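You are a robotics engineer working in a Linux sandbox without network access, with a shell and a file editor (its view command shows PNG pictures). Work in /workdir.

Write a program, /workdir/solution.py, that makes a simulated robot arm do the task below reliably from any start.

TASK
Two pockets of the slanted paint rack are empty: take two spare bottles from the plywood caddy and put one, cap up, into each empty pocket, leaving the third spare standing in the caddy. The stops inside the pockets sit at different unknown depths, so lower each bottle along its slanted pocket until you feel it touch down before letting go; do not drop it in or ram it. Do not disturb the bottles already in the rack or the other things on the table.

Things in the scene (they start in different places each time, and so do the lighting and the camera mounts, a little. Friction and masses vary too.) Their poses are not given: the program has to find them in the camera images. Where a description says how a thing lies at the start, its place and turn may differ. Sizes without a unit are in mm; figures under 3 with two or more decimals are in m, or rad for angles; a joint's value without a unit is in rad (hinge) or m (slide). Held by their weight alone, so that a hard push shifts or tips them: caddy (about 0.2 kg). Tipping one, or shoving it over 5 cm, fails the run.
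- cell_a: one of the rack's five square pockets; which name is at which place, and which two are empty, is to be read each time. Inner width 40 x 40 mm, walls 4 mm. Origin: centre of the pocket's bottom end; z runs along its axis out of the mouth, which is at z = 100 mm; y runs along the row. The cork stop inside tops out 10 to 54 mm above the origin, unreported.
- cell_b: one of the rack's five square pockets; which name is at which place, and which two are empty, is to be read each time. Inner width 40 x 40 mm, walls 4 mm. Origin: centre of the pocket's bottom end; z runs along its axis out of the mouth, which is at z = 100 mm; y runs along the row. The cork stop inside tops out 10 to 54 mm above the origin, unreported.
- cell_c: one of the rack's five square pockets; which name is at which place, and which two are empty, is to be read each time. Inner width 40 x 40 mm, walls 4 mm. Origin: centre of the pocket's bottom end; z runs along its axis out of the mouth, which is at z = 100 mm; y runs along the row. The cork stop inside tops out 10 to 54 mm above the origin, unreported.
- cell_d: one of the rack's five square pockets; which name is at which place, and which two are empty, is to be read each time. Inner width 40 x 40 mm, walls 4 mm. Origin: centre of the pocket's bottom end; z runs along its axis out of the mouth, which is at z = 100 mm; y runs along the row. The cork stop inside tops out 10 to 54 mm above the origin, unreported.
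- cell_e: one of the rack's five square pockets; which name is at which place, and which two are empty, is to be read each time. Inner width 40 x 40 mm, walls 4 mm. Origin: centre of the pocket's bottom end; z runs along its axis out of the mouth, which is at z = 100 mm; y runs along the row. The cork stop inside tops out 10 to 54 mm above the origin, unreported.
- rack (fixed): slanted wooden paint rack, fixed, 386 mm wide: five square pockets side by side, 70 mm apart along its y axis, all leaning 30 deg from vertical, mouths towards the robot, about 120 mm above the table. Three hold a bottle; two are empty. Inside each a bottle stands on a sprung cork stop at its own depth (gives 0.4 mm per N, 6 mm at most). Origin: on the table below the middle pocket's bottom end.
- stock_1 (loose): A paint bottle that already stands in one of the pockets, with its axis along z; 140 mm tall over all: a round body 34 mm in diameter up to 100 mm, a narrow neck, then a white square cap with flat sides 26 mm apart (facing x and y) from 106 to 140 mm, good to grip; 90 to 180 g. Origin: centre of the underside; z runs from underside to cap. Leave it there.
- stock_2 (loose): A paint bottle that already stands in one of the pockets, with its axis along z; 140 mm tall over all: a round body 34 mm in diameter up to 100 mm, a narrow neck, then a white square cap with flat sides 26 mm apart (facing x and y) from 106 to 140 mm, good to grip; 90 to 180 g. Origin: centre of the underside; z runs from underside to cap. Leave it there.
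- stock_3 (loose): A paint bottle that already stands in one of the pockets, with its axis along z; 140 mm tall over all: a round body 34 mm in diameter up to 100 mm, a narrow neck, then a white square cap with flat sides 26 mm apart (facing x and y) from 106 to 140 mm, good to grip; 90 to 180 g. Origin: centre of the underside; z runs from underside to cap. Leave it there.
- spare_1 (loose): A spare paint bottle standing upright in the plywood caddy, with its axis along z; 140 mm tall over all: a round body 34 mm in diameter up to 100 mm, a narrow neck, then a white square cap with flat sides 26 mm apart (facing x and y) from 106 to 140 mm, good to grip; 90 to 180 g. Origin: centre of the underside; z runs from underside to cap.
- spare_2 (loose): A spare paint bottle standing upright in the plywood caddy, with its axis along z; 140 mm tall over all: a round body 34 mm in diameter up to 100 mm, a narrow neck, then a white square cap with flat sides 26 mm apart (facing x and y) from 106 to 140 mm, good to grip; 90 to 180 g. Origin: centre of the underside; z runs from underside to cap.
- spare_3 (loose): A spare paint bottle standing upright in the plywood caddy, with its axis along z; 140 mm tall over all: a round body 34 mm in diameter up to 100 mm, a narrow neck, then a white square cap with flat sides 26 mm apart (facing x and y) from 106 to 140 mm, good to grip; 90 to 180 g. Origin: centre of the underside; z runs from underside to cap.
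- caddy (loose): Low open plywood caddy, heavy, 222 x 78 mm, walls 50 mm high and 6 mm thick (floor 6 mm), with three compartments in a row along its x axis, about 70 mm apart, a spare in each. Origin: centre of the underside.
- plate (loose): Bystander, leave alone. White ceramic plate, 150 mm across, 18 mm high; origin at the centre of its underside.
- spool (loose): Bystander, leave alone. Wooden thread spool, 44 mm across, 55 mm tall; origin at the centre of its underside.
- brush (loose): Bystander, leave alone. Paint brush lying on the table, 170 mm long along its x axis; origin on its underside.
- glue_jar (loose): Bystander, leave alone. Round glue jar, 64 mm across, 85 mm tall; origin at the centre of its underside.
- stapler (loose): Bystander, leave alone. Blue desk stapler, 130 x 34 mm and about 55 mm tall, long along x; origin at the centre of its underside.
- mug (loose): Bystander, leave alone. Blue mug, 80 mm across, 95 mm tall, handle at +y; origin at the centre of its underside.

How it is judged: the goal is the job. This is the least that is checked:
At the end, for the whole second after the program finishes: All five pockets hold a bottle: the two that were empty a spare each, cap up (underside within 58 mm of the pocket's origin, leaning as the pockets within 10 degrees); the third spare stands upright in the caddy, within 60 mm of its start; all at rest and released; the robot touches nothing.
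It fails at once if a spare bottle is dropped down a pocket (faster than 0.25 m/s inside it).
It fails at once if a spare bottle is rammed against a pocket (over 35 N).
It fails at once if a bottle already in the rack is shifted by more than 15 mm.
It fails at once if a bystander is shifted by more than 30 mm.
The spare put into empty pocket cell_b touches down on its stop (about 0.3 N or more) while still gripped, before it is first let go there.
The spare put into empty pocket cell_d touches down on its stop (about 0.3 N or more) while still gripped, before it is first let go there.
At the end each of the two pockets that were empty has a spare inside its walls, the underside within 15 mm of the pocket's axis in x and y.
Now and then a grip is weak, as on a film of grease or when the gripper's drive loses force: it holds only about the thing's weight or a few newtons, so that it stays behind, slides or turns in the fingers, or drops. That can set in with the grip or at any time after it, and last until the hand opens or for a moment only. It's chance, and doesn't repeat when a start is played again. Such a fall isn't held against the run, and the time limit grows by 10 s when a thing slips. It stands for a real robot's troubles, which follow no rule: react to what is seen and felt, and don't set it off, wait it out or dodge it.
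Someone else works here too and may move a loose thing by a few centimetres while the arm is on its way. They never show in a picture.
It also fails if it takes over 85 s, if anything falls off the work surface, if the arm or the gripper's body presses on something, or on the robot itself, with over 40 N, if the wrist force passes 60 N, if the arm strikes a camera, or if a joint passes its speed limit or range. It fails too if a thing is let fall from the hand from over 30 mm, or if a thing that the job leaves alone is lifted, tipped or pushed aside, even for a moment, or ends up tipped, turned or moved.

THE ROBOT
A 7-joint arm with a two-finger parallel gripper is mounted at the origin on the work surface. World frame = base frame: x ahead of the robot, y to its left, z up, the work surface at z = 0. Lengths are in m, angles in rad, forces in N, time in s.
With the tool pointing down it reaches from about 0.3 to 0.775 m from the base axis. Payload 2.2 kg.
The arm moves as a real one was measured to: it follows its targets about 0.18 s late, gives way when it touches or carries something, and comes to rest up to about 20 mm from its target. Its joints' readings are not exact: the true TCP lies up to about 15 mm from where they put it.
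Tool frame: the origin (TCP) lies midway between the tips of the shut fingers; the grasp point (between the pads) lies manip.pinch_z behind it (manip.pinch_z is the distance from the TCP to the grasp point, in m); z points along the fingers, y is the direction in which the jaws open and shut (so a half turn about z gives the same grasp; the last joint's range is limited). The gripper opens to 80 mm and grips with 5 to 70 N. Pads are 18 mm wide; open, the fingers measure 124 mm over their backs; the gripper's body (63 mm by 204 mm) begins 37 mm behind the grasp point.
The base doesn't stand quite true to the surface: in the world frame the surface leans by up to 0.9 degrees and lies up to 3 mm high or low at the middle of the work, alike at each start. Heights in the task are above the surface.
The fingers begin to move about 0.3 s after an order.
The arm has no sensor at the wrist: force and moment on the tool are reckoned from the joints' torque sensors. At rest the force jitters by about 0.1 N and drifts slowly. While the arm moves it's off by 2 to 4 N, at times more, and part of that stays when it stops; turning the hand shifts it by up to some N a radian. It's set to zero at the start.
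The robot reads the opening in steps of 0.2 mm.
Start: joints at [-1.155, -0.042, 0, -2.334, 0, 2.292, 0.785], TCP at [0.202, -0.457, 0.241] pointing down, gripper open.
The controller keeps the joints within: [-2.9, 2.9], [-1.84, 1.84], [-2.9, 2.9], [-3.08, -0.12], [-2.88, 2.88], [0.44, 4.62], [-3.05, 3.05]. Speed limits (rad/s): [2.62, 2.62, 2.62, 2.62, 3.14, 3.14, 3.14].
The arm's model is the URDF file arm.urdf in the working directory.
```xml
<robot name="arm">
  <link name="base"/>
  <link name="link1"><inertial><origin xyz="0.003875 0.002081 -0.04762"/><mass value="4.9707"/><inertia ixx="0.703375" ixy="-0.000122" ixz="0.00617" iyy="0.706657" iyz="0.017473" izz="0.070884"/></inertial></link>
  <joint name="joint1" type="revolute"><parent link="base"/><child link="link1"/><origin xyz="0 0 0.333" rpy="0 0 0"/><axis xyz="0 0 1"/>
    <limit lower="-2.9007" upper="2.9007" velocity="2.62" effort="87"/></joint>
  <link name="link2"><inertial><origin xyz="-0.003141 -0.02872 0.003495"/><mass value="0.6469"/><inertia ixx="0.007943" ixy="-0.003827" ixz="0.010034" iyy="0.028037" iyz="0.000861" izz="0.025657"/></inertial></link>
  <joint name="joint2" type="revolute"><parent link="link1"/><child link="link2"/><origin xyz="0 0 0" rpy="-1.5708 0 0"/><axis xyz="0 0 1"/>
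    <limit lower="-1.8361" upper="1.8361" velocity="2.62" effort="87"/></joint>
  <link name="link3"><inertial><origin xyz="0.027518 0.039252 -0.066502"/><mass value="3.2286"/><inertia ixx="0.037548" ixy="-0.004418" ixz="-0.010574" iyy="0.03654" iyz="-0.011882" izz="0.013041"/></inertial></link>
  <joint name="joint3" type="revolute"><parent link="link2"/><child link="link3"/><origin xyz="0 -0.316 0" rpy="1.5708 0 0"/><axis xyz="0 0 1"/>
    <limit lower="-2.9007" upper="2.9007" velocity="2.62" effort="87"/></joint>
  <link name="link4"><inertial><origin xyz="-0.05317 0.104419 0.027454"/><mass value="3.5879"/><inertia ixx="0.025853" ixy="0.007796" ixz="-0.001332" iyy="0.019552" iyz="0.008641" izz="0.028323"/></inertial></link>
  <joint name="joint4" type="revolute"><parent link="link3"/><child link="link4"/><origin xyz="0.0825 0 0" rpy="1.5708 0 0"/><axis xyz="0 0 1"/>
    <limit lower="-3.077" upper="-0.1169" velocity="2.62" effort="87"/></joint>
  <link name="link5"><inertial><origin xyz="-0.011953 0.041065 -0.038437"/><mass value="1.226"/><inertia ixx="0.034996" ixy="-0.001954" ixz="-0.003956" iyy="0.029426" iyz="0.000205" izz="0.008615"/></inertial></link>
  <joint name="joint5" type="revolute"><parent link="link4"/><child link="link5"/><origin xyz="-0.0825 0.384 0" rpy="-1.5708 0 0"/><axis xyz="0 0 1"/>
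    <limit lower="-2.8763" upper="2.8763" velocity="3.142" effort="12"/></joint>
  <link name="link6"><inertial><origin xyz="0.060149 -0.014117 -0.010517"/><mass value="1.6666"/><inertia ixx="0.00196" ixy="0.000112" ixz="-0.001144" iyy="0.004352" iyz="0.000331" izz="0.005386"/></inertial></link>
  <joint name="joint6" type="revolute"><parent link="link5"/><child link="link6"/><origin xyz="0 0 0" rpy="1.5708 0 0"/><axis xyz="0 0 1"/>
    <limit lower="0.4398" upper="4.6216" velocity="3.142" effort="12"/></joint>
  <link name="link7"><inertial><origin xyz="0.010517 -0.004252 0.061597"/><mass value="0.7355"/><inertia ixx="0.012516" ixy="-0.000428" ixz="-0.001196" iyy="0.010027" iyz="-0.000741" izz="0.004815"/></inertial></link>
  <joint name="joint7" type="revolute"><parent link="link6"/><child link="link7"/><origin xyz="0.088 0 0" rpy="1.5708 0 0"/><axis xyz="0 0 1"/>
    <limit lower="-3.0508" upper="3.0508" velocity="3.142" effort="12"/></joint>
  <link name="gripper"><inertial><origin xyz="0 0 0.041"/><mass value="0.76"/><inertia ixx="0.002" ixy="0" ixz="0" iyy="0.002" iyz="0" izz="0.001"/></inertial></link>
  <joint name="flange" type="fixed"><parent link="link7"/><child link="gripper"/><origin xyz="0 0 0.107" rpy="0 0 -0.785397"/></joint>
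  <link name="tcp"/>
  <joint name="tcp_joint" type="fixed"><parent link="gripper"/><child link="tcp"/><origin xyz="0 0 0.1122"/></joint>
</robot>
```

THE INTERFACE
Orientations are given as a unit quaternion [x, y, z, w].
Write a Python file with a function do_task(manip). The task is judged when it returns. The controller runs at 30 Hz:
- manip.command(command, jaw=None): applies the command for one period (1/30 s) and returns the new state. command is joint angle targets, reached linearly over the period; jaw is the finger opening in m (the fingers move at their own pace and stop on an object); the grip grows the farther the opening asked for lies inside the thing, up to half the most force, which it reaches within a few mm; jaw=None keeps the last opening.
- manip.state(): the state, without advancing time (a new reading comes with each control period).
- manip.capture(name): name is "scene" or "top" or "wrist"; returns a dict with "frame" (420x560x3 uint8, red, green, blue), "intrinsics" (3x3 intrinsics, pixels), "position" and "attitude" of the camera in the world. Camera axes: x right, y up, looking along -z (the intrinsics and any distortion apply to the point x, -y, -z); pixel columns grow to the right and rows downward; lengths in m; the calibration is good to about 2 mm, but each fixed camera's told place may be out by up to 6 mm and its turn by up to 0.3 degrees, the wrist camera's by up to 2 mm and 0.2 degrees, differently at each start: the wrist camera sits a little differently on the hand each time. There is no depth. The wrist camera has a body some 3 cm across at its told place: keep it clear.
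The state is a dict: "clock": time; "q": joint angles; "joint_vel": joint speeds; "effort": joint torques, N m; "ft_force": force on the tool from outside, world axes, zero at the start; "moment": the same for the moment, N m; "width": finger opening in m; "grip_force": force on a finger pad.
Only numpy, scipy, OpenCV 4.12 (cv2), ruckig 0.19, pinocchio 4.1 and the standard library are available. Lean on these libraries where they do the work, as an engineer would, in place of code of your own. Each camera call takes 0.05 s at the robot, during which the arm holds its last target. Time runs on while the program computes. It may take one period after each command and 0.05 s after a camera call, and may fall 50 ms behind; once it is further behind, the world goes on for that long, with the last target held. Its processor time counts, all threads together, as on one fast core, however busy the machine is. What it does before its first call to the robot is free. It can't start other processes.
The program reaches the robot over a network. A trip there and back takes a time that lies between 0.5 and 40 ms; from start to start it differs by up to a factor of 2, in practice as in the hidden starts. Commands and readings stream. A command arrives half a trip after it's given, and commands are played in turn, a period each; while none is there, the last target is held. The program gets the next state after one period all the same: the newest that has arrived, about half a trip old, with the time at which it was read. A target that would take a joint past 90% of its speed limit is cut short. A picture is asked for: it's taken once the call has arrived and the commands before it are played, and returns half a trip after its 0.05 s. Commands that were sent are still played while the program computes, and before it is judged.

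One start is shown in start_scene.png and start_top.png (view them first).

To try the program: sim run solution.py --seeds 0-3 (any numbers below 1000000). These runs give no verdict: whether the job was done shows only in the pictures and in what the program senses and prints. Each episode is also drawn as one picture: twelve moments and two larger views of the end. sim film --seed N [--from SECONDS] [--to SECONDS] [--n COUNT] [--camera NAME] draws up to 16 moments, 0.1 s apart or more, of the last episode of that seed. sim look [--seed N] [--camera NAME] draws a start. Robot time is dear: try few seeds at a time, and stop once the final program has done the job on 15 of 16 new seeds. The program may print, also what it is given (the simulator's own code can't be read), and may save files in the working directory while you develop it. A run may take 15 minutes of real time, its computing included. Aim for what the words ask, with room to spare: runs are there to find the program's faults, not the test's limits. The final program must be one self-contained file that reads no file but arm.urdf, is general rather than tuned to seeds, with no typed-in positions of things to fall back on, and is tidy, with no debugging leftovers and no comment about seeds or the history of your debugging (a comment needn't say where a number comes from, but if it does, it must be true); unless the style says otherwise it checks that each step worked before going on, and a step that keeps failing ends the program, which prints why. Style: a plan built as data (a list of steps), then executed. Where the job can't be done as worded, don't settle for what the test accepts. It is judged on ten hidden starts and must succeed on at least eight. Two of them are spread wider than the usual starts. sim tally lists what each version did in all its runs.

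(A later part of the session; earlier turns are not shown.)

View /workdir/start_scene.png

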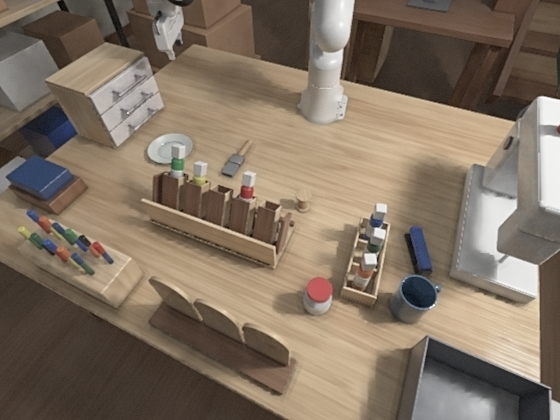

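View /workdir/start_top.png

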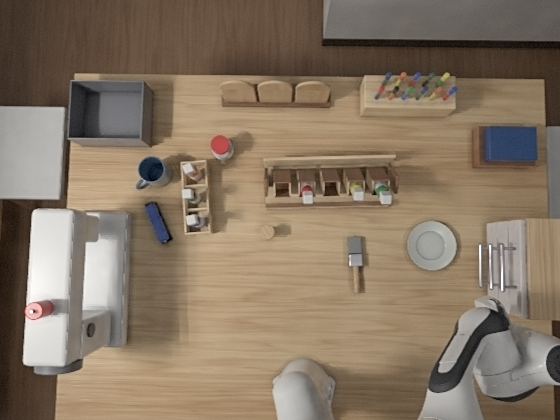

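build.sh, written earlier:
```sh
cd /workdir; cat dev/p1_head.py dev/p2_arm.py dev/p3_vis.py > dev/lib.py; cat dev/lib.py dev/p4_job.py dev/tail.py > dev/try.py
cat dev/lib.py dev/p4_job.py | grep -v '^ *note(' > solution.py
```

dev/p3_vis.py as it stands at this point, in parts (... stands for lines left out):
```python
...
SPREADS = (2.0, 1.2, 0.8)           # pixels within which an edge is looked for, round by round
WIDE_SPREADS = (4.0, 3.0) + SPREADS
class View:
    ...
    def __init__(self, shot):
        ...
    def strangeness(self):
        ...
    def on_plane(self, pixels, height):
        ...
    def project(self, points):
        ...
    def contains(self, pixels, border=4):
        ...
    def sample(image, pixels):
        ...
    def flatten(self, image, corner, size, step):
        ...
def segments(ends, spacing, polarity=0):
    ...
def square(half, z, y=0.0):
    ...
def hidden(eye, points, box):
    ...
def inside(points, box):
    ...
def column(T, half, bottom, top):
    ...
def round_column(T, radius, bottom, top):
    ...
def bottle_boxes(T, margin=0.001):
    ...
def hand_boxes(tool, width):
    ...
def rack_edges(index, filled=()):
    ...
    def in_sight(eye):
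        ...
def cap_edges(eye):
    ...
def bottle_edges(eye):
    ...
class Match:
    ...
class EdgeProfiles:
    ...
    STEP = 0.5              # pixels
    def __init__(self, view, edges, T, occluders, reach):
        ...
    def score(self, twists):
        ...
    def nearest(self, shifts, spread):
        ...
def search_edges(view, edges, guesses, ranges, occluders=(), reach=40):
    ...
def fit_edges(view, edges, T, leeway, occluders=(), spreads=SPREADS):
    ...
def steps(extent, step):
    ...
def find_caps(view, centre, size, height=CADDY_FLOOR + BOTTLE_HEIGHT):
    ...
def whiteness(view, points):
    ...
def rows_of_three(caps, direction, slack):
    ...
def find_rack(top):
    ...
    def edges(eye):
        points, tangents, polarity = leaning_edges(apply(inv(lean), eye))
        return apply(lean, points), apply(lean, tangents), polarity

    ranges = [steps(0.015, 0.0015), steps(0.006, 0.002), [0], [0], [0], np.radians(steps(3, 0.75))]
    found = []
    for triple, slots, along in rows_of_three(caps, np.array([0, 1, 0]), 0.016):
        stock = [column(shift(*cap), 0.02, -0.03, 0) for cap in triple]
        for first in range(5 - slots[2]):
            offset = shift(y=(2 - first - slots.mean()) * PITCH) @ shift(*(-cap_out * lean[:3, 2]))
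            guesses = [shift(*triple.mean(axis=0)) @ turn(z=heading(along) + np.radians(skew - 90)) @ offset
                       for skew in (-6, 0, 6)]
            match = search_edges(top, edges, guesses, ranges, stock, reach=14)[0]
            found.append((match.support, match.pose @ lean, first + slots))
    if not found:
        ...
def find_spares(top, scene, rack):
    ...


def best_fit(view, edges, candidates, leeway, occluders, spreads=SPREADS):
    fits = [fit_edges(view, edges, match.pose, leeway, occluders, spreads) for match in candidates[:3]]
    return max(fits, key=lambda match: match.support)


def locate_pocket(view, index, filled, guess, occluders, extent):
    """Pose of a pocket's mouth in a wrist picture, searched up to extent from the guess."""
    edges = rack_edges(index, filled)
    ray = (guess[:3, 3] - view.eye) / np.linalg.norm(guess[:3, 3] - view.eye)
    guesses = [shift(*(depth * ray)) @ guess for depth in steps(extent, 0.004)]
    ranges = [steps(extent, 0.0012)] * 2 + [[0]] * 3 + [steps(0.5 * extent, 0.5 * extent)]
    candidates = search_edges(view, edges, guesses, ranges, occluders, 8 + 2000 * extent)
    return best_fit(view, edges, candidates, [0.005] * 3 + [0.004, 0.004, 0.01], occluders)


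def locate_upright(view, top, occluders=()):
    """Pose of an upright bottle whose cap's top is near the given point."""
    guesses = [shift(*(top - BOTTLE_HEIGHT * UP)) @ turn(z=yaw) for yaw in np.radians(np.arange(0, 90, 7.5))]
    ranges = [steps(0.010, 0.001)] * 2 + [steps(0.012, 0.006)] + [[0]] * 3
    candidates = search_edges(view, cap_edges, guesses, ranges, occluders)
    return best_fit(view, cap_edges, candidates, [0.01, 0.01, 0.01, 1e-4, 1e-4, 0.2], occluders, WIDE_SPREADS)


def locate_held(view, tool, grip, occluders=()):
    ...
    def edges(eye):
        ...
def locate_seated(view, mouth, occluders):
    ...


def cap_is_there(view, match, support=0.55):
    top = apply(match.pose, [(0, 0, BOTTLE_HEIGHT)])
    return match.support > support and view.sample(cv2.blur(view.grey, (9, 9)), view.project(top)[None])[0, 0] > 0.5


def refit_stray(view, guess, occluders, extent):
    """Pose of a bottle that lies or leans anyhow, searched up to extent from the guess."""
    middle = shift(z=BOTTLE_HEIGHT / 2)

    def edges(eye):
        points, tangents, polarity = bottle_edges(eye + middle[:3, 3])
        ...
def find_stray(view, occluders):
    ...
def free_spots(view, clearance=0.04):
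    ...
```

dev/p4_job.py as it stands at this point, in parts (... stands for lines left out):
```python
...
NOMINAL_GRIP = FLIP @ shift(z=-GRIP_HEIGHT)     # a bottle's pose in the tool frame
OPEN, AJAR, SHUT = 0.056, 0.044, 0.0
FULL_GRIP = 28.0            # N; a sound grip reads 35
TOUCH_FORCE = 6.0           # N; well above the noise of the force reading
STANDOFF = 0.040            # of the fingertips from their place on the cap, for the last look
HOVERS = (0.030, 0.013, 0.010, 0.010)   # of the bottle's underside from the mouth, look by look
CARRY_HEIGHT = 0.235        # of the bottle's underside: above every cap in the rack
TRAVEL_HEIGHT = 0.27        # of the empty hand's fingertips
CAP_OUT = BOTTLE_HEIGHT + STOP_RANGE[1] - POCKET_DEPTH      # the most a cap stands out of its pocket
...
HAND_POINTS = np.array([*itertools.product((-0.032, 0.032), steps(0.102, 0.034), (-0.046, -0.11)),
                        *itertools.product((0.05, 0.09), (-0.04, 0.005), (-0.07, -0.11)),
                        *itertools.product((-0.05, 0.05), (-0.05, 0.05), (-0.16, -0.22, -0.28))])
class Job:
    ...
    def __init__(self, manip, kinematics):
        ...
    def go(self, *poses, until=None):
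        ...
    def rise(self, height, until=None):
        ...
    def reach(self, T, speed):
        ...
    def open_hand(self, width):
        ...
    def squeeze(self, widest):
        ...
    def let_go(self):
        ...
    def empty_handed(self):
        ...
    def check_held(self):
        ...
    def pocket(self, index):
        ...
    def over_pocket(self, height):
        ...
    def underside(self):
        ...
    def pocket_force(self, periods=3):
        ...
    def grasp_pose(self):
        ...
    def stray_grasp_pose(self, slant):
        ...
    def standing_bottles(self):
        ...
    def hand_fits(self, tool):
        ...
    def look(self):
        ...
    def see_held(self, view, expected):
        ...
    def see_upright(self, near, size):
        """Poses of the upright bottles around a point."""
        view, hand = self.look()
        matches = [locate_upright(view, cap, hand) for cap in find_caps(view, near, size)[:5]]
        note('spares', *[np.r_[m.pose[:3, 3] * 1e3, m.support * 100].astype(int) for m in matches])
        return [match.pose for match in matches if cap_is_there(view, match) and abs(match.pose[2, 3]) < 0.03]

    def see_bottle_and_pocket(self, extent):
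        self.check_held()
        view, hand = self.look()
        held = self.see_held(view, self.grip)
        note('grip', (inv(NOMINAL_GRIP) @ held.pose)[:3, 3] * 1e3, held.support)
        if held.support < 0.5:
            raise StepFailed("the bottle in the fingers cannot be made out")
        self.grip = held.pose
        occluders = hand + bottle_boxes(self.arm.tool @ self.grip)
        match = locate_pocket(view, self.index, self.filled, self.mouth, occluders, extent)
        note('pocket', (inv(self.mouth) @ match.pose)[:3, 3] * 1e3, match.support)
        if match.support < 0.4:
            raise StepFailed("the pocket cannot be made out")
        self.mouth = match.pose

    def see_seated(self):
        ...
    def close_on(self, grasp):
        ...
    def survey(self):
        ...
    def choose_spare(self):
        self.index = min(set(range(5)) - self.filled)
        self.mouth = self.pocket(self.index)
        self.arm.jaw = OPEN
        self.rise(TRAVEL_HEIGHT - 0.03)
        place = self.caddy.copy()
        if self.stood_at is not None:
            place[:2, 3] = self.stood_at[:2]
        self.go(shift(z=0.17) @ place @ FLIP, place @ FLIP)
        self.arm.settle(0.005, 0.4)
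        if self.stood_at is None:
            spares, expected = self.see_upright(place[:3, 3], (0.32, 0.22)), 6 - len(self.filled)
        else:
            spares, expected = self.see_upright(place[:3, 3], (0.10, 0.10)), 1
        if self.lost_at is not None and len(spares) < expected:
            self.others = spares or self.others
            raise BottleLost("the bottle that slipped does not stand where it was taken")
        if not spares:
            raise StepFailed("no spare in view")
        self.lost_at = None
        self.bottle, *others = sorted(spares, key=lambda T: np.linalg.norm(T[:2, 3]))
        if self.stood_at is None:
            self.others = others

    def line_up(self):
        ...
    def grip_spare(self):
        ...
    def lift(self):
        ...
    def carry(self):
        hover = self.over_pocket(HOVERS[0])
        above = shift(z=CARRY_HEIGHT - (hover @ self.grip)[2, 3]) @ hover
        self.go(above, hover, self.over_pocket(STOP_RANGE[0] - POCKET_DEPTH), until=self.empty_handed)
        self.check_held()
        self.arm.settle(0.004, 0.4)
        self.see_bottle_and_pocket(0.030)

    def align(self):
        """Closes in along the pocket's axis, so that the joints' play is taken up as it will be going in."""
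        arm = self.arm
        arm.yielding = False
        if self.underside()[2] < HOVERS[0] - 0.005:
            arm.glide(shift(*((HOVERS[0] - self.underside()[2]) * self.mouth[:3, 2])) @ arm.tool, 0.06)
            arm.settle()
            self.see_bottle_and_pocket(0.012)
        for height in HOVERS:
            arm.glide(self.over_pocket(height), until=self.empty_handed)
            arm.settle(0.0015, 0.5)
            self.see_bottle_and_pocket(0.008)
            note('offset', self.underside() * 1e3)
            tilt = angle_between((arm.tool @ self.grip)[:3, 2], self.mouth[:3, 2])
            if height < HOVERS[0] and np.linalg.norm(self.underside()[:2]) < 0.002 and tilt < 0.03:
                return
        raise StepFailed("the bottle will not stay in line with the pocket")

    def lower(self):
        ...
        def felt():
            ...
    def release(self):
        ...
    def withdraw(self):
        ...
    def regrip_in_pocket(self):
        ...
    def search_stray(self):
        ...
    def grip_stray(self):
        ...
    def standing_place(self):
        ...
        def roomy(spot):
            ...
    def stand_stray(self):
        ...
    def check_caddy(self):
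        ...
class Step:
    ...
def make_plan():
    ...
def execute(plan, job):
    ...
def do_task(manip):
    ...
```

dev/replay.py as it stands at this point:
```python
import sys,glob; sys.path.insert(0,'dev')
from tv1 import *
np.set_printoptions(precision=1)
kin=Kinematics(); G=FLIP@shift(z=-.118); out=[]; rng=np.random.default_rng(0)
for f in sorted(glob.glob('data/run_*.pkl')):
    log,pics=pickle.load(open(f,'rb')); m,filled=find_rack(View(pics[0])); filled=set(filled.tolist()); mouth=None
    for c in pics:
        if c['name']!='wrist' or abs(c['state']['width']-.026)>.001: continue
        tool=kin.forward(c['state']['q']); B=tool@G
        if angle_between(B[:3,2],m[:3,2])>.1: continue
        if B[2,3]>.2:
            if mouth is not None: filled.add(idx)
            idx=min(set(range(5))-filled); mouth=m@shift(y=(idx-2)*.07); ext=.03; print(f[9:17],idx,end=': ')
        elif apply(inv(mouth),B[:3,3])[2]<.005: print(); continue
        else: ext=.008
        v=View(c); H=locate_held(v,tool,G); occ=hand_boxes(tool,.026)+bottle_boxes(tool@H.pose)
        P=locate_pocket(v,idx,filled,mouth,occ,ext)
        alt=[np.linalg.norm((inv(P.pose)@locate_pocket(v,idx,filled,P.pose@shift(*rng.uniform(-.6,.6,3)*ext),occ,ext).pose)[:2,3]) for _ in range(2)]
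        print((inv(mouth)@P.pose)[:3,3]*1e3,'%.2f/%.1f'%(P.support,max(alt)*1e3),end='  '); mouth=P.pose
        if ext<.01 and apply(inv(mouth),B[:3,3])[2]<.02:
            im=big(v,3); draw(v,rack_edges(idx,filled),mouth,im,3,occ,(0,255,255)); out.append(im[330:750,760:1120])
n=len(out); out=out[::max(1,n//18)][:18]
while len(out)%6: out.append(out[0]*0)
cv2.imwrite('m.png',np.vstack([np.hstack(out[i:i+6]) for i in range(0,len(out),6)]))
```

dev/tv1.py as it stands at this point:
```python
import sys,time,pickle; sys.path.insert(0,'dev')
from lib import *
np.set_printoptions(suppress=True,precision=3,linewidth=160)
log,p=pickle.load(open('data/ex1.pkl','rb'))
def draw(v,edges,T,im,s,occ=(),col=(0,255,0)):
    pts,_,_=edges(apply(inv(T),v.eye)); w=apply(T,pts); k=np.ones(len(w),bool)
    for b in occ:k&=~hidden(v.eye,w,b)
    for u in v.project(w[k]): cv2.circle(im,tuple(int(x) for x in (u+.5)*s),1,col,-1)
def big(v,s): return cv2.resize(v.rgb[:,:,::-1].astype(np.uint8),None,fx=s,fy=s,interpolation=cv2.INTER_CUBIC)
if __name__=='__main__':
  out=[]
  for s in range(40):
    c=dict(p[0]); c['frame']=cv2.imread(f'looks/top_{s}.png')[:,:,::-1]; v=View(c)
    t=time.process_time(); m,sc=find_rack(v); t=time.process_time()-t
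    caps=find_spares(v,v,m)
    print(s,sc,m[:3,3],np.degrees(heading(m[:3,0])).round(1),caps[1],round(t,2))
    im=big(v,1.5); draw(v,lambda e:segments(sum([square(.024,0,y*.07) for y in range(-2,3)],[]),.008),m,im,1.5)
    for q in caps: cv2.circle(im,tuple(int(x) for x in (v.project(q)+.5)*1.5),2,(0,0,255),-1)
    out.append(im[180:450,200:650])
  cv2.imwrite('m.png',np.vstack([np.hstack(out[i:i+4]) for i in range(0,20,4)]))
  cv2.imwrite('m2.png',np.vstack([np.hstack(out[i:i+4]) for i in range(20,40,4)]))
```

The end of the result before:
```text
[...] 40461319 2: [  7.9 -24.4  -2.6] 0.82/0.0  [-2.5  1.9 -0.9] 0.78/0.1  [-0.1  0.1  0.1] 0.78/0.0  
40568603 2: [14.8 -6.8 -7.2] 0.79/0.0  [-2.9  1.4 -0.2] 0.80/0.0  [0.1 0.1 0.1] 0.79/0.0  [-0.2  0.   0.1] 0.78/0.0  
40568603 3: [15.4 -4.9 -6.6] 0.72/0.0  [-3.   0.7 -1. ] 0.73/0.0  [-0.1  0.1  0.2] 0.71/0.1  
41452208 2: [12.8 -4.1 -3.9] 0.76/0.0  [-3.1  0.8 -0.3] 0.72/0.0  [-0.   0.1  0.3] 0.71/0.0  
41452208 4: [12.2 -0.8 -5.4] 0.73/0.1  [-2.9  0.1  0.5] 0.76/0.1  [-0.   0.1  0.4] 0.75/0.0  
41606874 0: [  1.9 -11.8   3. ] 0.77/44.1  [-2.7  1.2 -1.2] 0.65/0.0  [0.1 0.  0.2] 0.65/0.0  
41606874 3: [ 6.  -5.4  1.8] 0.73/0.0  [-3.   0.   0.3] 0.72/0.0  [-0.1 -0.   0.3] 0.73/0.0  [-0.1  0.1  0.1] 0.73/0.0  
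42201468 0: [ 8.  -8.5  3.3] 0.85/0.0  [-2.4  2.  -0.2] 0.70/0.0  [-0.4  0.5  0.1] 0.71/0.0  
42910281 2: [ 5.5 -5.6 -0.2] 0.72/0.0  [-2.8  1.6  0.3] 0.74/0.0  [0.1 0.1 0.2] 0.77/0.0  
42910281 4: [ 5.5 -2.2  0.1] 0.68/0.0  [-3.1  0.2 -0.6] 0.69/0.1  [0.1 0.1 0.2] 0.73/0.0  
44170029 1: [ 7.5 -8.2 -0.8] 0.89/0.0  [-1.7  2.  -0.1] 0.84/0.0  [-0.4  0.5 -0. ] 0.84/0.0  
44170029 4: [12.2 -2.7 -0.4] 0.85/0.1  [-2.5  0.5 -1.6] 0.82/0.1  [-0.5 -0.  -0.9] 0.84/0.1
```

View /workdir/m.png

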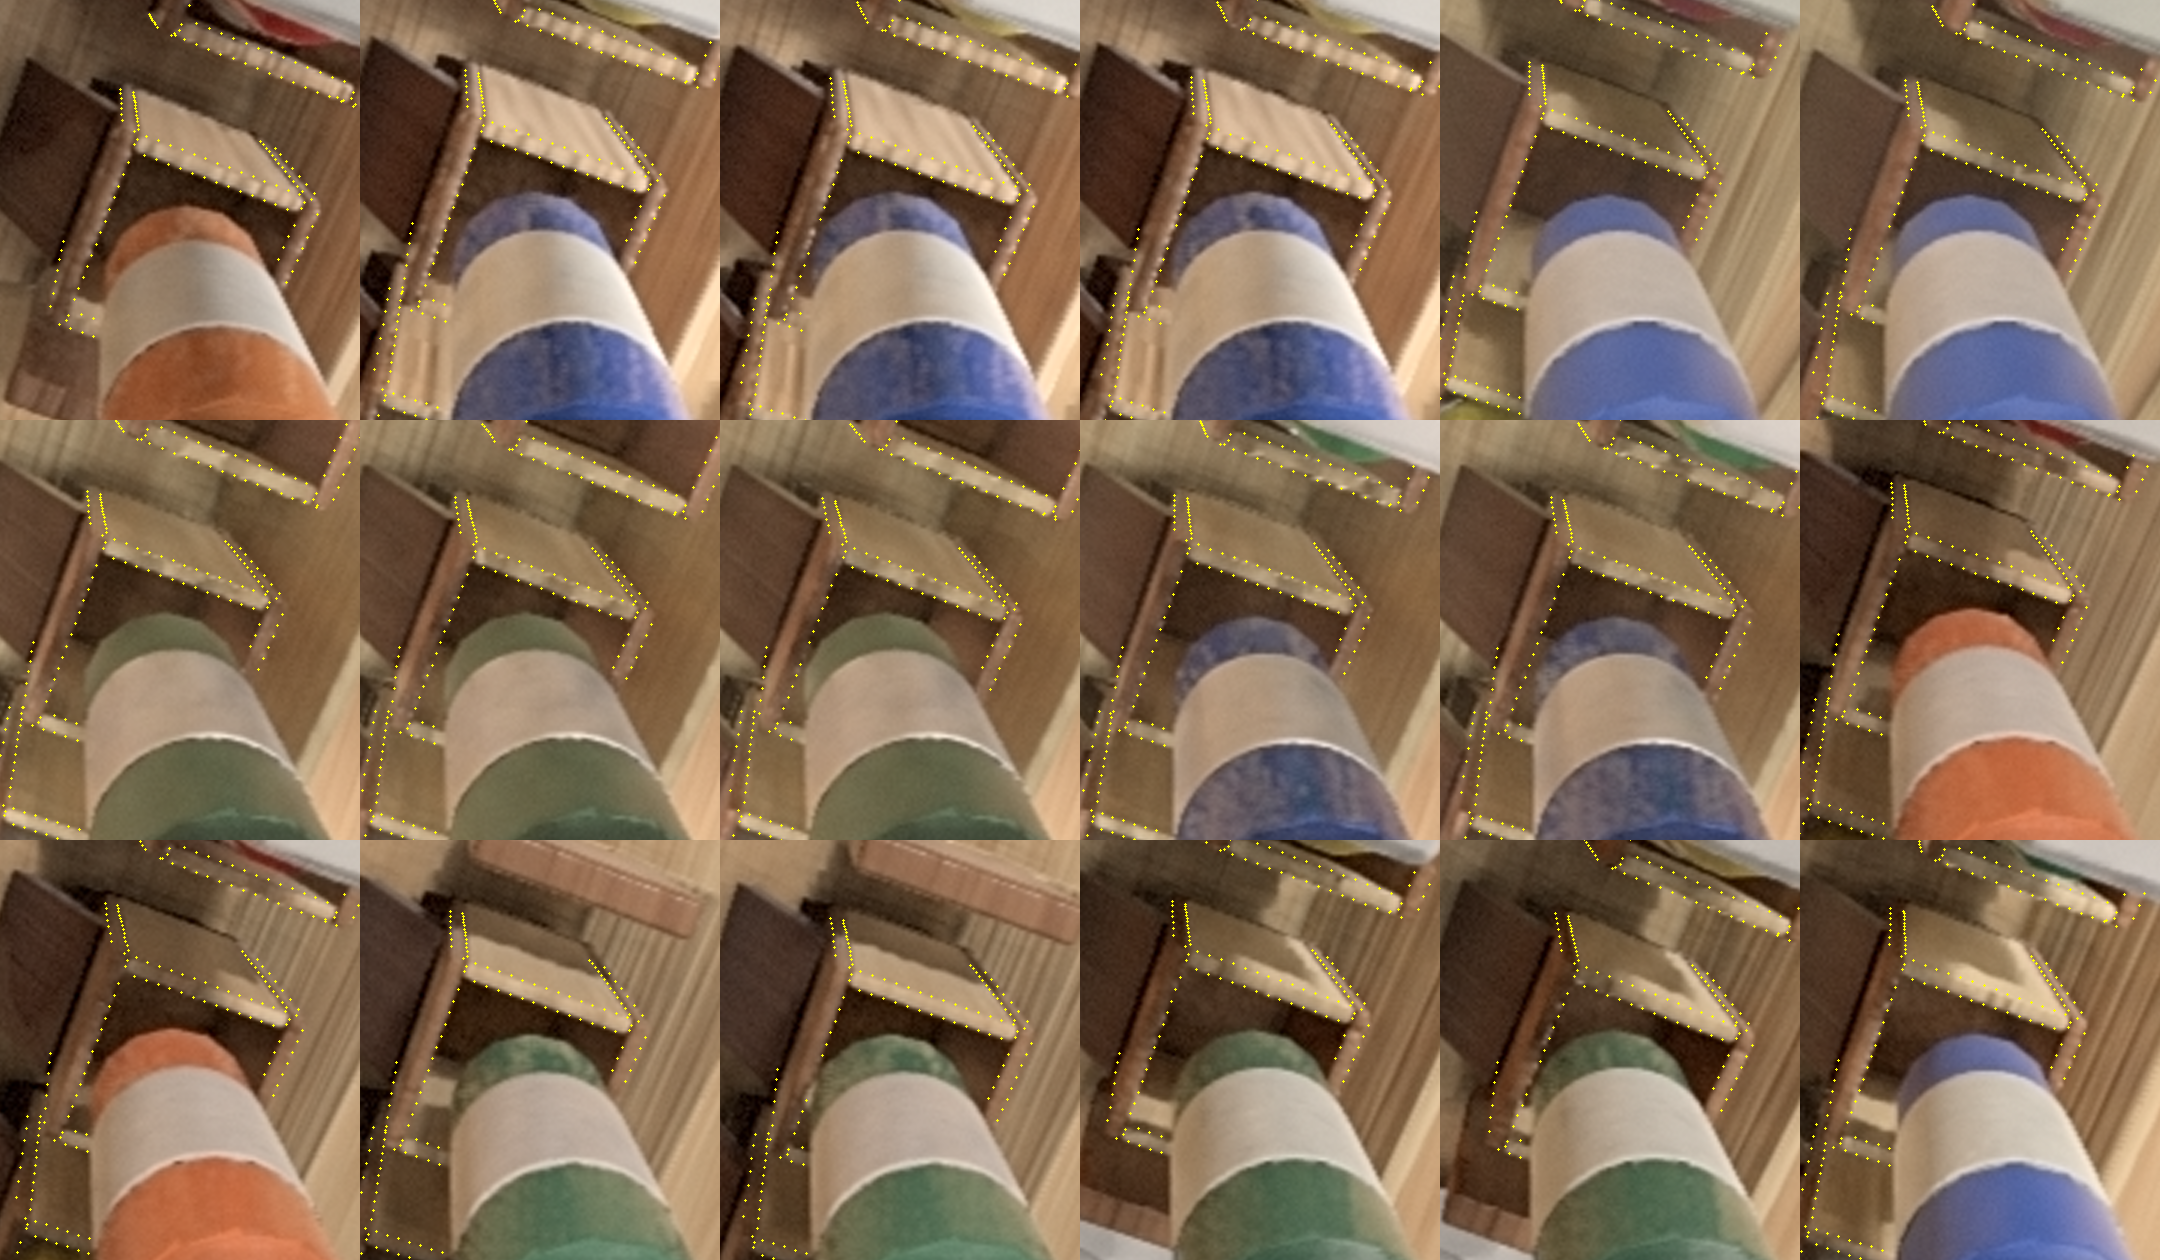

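```bash
cd /workdir; python3 - <<'E'
s=open('dev/p3_vis.py').read()
a=s.index('    edges = rack_edges(index, filled)\n'); b=s.index('def locate_upright')
s=s[:a]+'''    edges = rack_edges(index, filled)
    ray = (guess[:3, 3] - view.eye) / np.linalg.norm(guess[:3, 3] - view.eye)

    def search(centres, depths):
        guesses = [shift(*(depth * ray)) @ centre for centre in centres for depth in depths]
        return search_edges(view, edges, guesses, [steps(0.0096, 0.0012)] * 2 + [[0]] * 4, occluders, 24)

    centres = [guess]
    if wide:
        grid = [guess @ shift(x, y) for x, y in itertools.product(steps(0.019, 0.019), repeat=2)]
        centres = [match.pose for match in search(grid, steps(0.014, 0.007))[:4]]
    candidates = search(centres, steps(0.006, 0.003))
    return best_fit(view, edges, candidates, [0.005] * 3 + [0.004, 0.004, 0.01], occluders)


'''+s[b:]
s=s.replace('''def locate_pocket(view, index, filled, guess, occluders, extent):
    """Pose of a pocket's mouth in a wrist picture, searched up to extent from the guess."""''','''def locate_pocket(view, index, filled, guess, occluders, wide):
    """Pose of a pocket's mouth in a wrist picture, within 1 cm of the guess, or 3 cm if wide."""''')
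open('dev/p3_vis.py','w').write(s)
s=open('dev/p4_job.py').read()
s=s.replace("def see_bottle_and_pocket(self, extent):","def see_bottle_and_pocket(self, wide=False):").replace("occluders, extent)","occluders, wide)").replace("pocket(0.030)","pocket(wide=True)").replace("pocket(0.012)","pocket(wide=True)").replace("pocket(0.008)","pocket()")
s=s.replace('''"""Closes in along the pocket's axis, so that the joints' play is taken up as it will be going in."""''','''"""Closes in on the mouth, look by look; a bottle that has caught on the pocket is drawn out first."""''')
s=s.replace('''        """Poses of the upright bottles around a point."""''','''        """Poses of the upright bottles around a point, the surest first."""''')
s=s.replace("""        note('spares',""","""        matches.sort(key=lambda match: -match.support)
        note('spares',""")
s=s.replace("sorted(spares, key=","sorted(spares[:expected], key=")
s=s.replace("self.rise(TRAVEL_HEIGHT - 0.03)","self.rise(0.24)")
open('dev/p4_job.py','w').write(s)
s=open('dev/replay.py').read()
s=s.replace("occ,ext)","occ,ext>.01)").replace("range(2)]","range(4 if ext>.01 else 1)]").replace("        P=locate_pocket","        t0=time.process_time(); P=locate_pocket").replace("        alt=","        dt=time.process_time()-t0; alt=").replace("'%.2f/%.1f'%(P.support,max(alt)*1e3)","'%.2f/%.1f/%.2fs'%(P.support,max(alt)*1e3,dt)")
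open('dev/replay.py','w').write(s)
s=open('dev/tv1.py').read()
s=s.replace("    im=big(v,1.5); draw","    continue\n    im=big(v,1.5); draw").replace("  cv2.imwrite('m","  0 and cv2.imwrite('m")
open('dev/tv1.py','w').write(s)
E
sh dev/build.sh; export OMP_NUM_THREADS=1; python3 dev/replay.py & python3 dev/tv1.py > tv1.txt; wait; cat tv1.txt | cut -c1-60; sim film --seed 6 --from 14 --to 30 --n 16; sim film --seed 7 --from 16 --to 33 --n 16
```

```text
40133034 0: [  5.2 -11.1  -0.7] 0.76/0.0/0.43s  [-2.4  1.6 -1. ] 0.76/0.0/0.05s  [-0.5  0.5  0.1] 0.75/0.0/0.05s  
40133034 3: [ 8.8 -5.9 -0.7] 0.74/0.0/0.58s  [-2.8  0.8 -0.4] 0.73/0.0/0.06s  [-0.5  0.2 -0.1] 0.73/0.0/0.06s  [-0.2  0.1  0. ] 0.73/0.0/0.06s  
[ 0.7 -0.1  0.4] 0.74/0.0/0.06s  [ 0.  -0.1 -0. ] 0.75/0.0/0.06s  [-0.5  0.1 -0.4] 0.74/4.0/0.06s  
40461319 2: [  7.9 -24.4  -2.6] 0.82/0.0/0.61s  [-2.5  1.9 -0.9] 0.78/0.1/0.06s  [-0.1  0.1  0.1] 0.78/0.0/0.06s  
40568603 2: [14.8 -6.7 -7.2] 0.79/0.0/0.68s  [-2.9  1.4 -0.2] 0.80/0.0/0.07s  [0.1 0.1 0.1] 0.79/0.0/0.08s  [-0.2  0.   0. ] 0.78/0.0/0.07s  
40568603 3: [15.4 -4.9 -6.7] 0.72/0.0/0.64s  [-3.1  0.7 -0.8] 0.73/0.1/0.06s  [0.1 0.1 0. ] 0.69/0.0/0.06s  
41452208 2: [12.8 -4.1 -3.8] 0.76/0.0/0.71s  [-3.1  0.8 -0.4] 0.72/0.0/0.07s  [-0.   0.1  0.2] 0.71/0.0/0.07s  
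41452208 4: [12.2 -0.8 -5.4] 0.73/0.0/0.55s  [-2.9  0.1  0.6] 0.76/0.0/0.05s  [-0.   0.1  0.3] 0.75/0.0/0.05s  
41606874 0: [  1.9 -11.8   3. ] 0.77/0.0/0.46s  [-2.7  1.2 -1.3] 0.65/0.0/0.05s  [0.1 0.  0.4] 0.65/3.8/0.06s  
41606874 3: [ 6.  -5.4  1.9] 0.73/0.0/0.61s  [-3.   0.   0.2] 0.72/0.0/0.06s  [-0.1 -0.   0.4] 0.73/0.0/0.06s  [-0.1  0.1  0.1] 0.73/0.0/0.06s  
42201468 0: [ 8.  -8.5  3.3] 0.85/0.0/0.46s  [-2.4  2.  -0.2] 0.70/0.0/0.06s  [-0.4  0.5  0.2] 0.71/0.0/0.06s  
42910281 2: [ 5.5 -5.6 -0.1] 0.72/0.0/0.73s  [-2.8  1.6  0.3] 0.74/0.0/0.07s  [0.1 0.1 0.2] 0.77/0.0/0.08s  
42910281 4: [ 5.5 -2.2 -0. ] 0.68/0.0/0.59s  [-3.1  0.3 -0.5] 0.69/0.0/0.05s  [0.1 0.1 0.2] 0.73/0.0/0.06s  
44170029 1: [ 7.5 -8.2 -0.8] 0.89/0.0/0.61s  [-1.7  2.  -0.1] 0.84/0.0/0.07s  [-0.4  0.5 -0. ] 0.84/0.0/0.07s  
44170029 4: [12.2 -2.7 -0.5] 0.85/0.0/0.61s  [-2.4  0.5 -1.7] 0.82/0.0/0.06s  [-0.5 -0.  -0.9] 0.85/0.0/0.06s  
0 [1 2 4] [0.491 0.002 0.12 ] -11.0 [0.508 0.378 0.146] 0.11
1 [0 1 3] [ 0.57  -0.163  0.12 ] 11.2 [0.412 0.334 0.146] 0.
2 [1 2 4] [ 0.466 -0.108  0.12 ] -11.4 [0.48  0.17  0.146] 0
3 [0 1 3] [ 0.615 -0.122  0.12 ] -1.3 [0.46  0.284 0.146] 0.
4 [0 1 4] [ 0.552 -0.183  0.12 ] -9.5 [0.462 0.178 0.146] 0.
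5 [0 1 3] [ 0.544 -0.069  0.12 ] -5.1 [0.48  0.196 0.146] 0.
6 [0 2 3] [ 0.538 -0.178  0.12 ] -3.8 [0.58  0.23  0.146] 0.
7 [1 2 4] [ 0.539 -0.168  0.12 ] -7.8 [0.442 0.296 0.146] 0.
8 [0 3 4] [0.613 0.071 0.12 ] 5.5 [0.46  0.346 0.146] 0.13
9 [1 2 3] [ 0.534 -0.046  0.12 ] 7.2 [0.378 0.294 0.146] 0.1
10 [1 2 3] [ 0.548 -0.04   0.12 ] -11.4 [0.386 0.32  0.146] 
11 [1 2 3] [ 0.596 -0.02   0.12 ] -7.1 [0.476 0.25  0.146] 0
12 [0 2 3] [0.582 0.036 0.12 ] -8.3 [0.44  0.33  0.146] 0.17
13 [0 2 3] [ 0.619 -0.076  0.12 ] -4.7 [0.516 0.342 0.146] 0
14 [0 1 4] [ 0.52  -0.128  0.12 ] 7.3 [0.488 0.25  0.146] 0.
15 [0 1 4] [ 0.566 -0.045  0.12 ] -12.1 [0.552 0.3   0.146] 
16 [0 2 3] [ 0.483 -0.025  0.12 ] -1.9 [0.434 0.316 0.146] 0
17 [0 1 3] [ 0.566 -0.04   0.12 ] -5.8 [0.508 0.354 0.146] 0
18 [1 3 4] [ 0.571 -0.105  0.12 ] -10.8 [0.57  0.246 0.146] 
19 [0 2 3] [0.507 0.046 0.12 ] -10.5 [0.53  0.372 0.146] 0.0
20 [1 2 3] [ 0.607 -0.016  0.12 ] -0.1 [0.518 0.262 0.146] 0
21 [0 1 4] [ 0.577 -0.147  0.12 ] -9.5 [0.432 0.306 0.146] 0
22 [0 3 4] [ 0.495 -0.173  0.12 ] 4.0 [0.42  0.302 0.146] 0.
23 [2 3 4] [ 0.509 -0.164  0.12 ] -10.8 [0.556 0.164 0.146] 
24 [0 1 4] [ 0.476 -0.044  0.12 ] -0.7 [0.512 0.242 0.146] 0
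25 [2 3 4] [ 0.521 -0.117  0.12 ] -3.0 [0.512 0.224 0.146] 0
26 [0 2 4] [ 0.546 -0.163  0.12 ] 3.1 [0.556 0.33  0.146] 0.
27 [0 1 2] [ 0.557 -0.106  0.12 ] -7.3 [0.538 0.188 0.146] 0
28 [0 1 4] [ 0.528 -0.062  0.12 ] -12.1 [0.538 0.284 0.146] 
29 [0 1 4] [ 0.567 -0.097  0.12 ] -6.7 [0.454 0.258 0.146] 0
30 [1 3 4] [ 0.485 -0.106  0.12 ] 2.0 [0.47  0.24  0.146] 0.
31 [0 1 2] [ 0.545 -0.105  0.12 ] -1.9 [0.488 0.166 0.146] 0
32 [1 2 4] [0.596 0.04  0.12 ] -3.6 [0.406 0.33  0.146] 0.13
33 [1 2 4] [0.643 0.006 0.12 ] -6.7 [0.5   0.334 0.146] 0.09
34 [0 1 2] [0.565 0.06  0.12 ] 2.1 [0.422 0.342 0.146] 0.12
35 [1 2 4] [0.624 0.014 0.12 ] 9.8 [0.42  0.408 0.146] 0.1
36 [0 2 3] [ 0.574 -0.038  0.12 ] -3.6 [0.504 0.326 0.146] 0
37 [0 2 4] [ 0.544 -0.016  0.12 ] 5.9 [0.514 0.296 0.146] 0.
38 [0 1 2] [ 0.508 -0.062  0.12 ] 2.1 [0.476 0.326 0.146] 0.
39 [0 3 4] [ 0.487 -0.13   0.12 ] -5.0 [0.47  0.318 0.146] 0
picture: /workdir/pics/part_0_6.png
picture: /workdir/pics/part_1_7.png
```

```bash
cd /workdir; python3 - <<'E'
s=open('dev/p3_vis.py').read()
s=s.replace('''    candidates = search(centres, steps(0.006, 0.003))
    return best_fit(view, edges, candidates, [0.005] * 3 + [0.004, 0.004, 0.01], occluders)
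''','''    leeway, wall = [0.005] * 3 + [0.006, 0.004, 0.02], POCKET_OUTER - POCKET_INNER
    match = best_fit(view, edges, search(centres, steps(0.006, 0.003)), leeway, occluders)
    # A wall's two edges are easily mistaken for each other.
    rivals = [Match(match.pose @ shift(x=x), 0) for x in (0, -wall, wall)]
    return best_fit(view, edges, rivals, leeway, occluders)
''')
s=s.replace('''            match = search_edges(top, edges, guesses, ranges, stock, reach=14)[0]
''','''            match = search_edges(top, edges, guesses, ranges, stock, reach=14)[0]
            match = search_edges(top, edges, [match.pose], ranges, stock, reach=14)[0]
''')
open('dev/p3_vis.py','w').write(s)
s=open('dev/replay.py').read()
s=s.replace("print(f[9:17],idx,end=': ')","print(f[9:17],idx,end=': '); m0=mouth").replace("rng.uniform(-.6,.6,3)*ext)","rng.uniform(-.6,.6,3)*ext)@turn(y=LEAN)@turn(z=rng.uniform(-1,1)*(.05 if ext>.01 else .005))@turn(y=-LEAN)").replace("range(4 if ext>.01 else 1)","range(3)")
s=s.replace("        if ext<.01 and","        if ext>.01: print('rot',np.degrees(pin.log3((inv(m0)@mouth)[:3,:3])),end=' ')\n        if ext<.01 and")
open('dev/replay.py','w').write(s)
E
sh dev/build.sh; OMP_NUM_THREADS=1 python3 dev/replay.py
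```

View /workdir/pics/part_0_6.png

View /workdir/pics/part_1_7.png

```text
40133034 0: [  3.5 -11.2   0.1] 0.76/0.1/0.56s  rot [ 0.   0.  -0.6] [-2.4  1.7 -0.9] 0.76/0.1/0.10s  [-0.5  0.5  0.4] 0.75/0.1/0.09s  
40133034 3: [ 9.5 -6.  -1. ] 0.74/0.0/0.75s  rot [ 0.  -0.2 -0.8] [-2.8  0.8 -0.5] 0.73/0.0/0.11s  [-0.5  0.2 -0.1] 0.72/0.0/0.10s  [-0.2  0.1  0.1] 0.73/0.0/0.11s  
[ 0.7 -0.1  0.5] 0.74/0.0/0.10s  [ 0.1 -0.1 -0. ] 0.76/0.0/0.10s  [-0.5  0.1 -0.3] 0.74/0.0/0.10s  
40461319 2: [  7.9 -22.3  -2.6] 0.82/0.1/0.80s  rot [-0.5 -0.1 -0.5] [-2.5  2.  -0.6] 0.77/0.0/0.11s  [-0.1  0.  -0. ] 0.78/0.0/0.11s  
40568603 2: [13.4 -6.9 -6.4] 0.80/0.1/0.76s  rot [-0.4 -0.3 -0.6] [-2.9  1.4 -0.1] 0.80/0.0/0.12s  [0.1 0.1 0.1] 0.79/0.0/0.11s  [-0.1  0.   0. ] 0.78/0.0/0.11s  
40568603 3: [14.9 -5.1 -6. ] 0.72/0.1/0.72s  rot [ 0.  -0.3 -0.7] [-3.   0.7 -1.3] 0.75/0.0/0.10s  [-0.   0.1  0.2] 0.71/0.0/0.09s  
41452208 2: [12.8 -4.3 -3.9] 0.75/0.1/0.71s  rot [ 0.  -0.3 -0.5] [-3.1  0.7 -0.4] 0.73/0.0/0.11s  [0.  0.1 0.2] 0.71/0.0/0.11s  
41452208 4: [13.8 -0.9 -5.9] 0.73/0.2/0.60s  rot [-0.1 -0.4 -0.7] [-2.9  0.   0.2] 0.76/0.0/0.09s  [0.  0.1 0.1] 0.75/0.0/0.09s  
41606874 0: [  3.2 -11.8   2.3] 0.77/0.1/0.52s  rot [ 0.1  0.  -0.5] [-2.6  1.2 -1.2] 0.65/0.0/0.08s  [0.1 0.  0.3] 0.65/0.0/0.08s  
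41606874 3: [ 7.3 -5.4  1.1] 0.73/0.0/0.71s  rot [-0.  -0.5 -0.7] [-3.   0.   0.2] 0.73/0.0/0.10s  [-0.1 -0.   0.3] 0.73/0.0/0.09s  [-0.1  0.1  0.1] 0.73/0.0/0.10s  
42201468 0: [  8.  -10.5   3.4] 0.85/0.1/0.52s  rot [ 0. -0. -0.] [-2.4  2.  -0.4] 0.70/0.0/0.08s  [-0.4  0.5  0.2] 0.70/0.0/0.09s  
42910281 2: [ 5.4 -5.7 -0. ] 0.71/0.0/0.71s  rot [-0.1 -0.2 -0.2] [-2.8  1.6  0.2] 0.74/0.0/0.10s  [0.1 0.1 0.2] 0.76/0.0/0.10s  
42910281 4: [ 7.  -2.3 -0.6] 0.67/0.1/0.56s  rot [-0.1 -0.  -0.1] [-3.   0.2 -0.7] 0.69/0.0/0.08s  [0.1 0.1 0.3] 0.73/0.0/0.07s  
44170029 1: [ 7.5 -8.1 -0.7] 0.89/0.1/0.62s  rot [-0.5 -0.1 -0.5] [-1.7  2.1  0. ] 0.84/0.0/0.09s  [-0.4  0.5  0. ] 0.83/0.0/0.09s  
44170029 4: [12.2 -2.8 -0.6] 0.85/0.1/0.56s  rot [-0.1 -0.4 -0.6] [-2.4  0.6 -1.6] 0.83/0.0/0.08s  [-0.5  0.  -0.8] 0.85/0.0/0.08s
```

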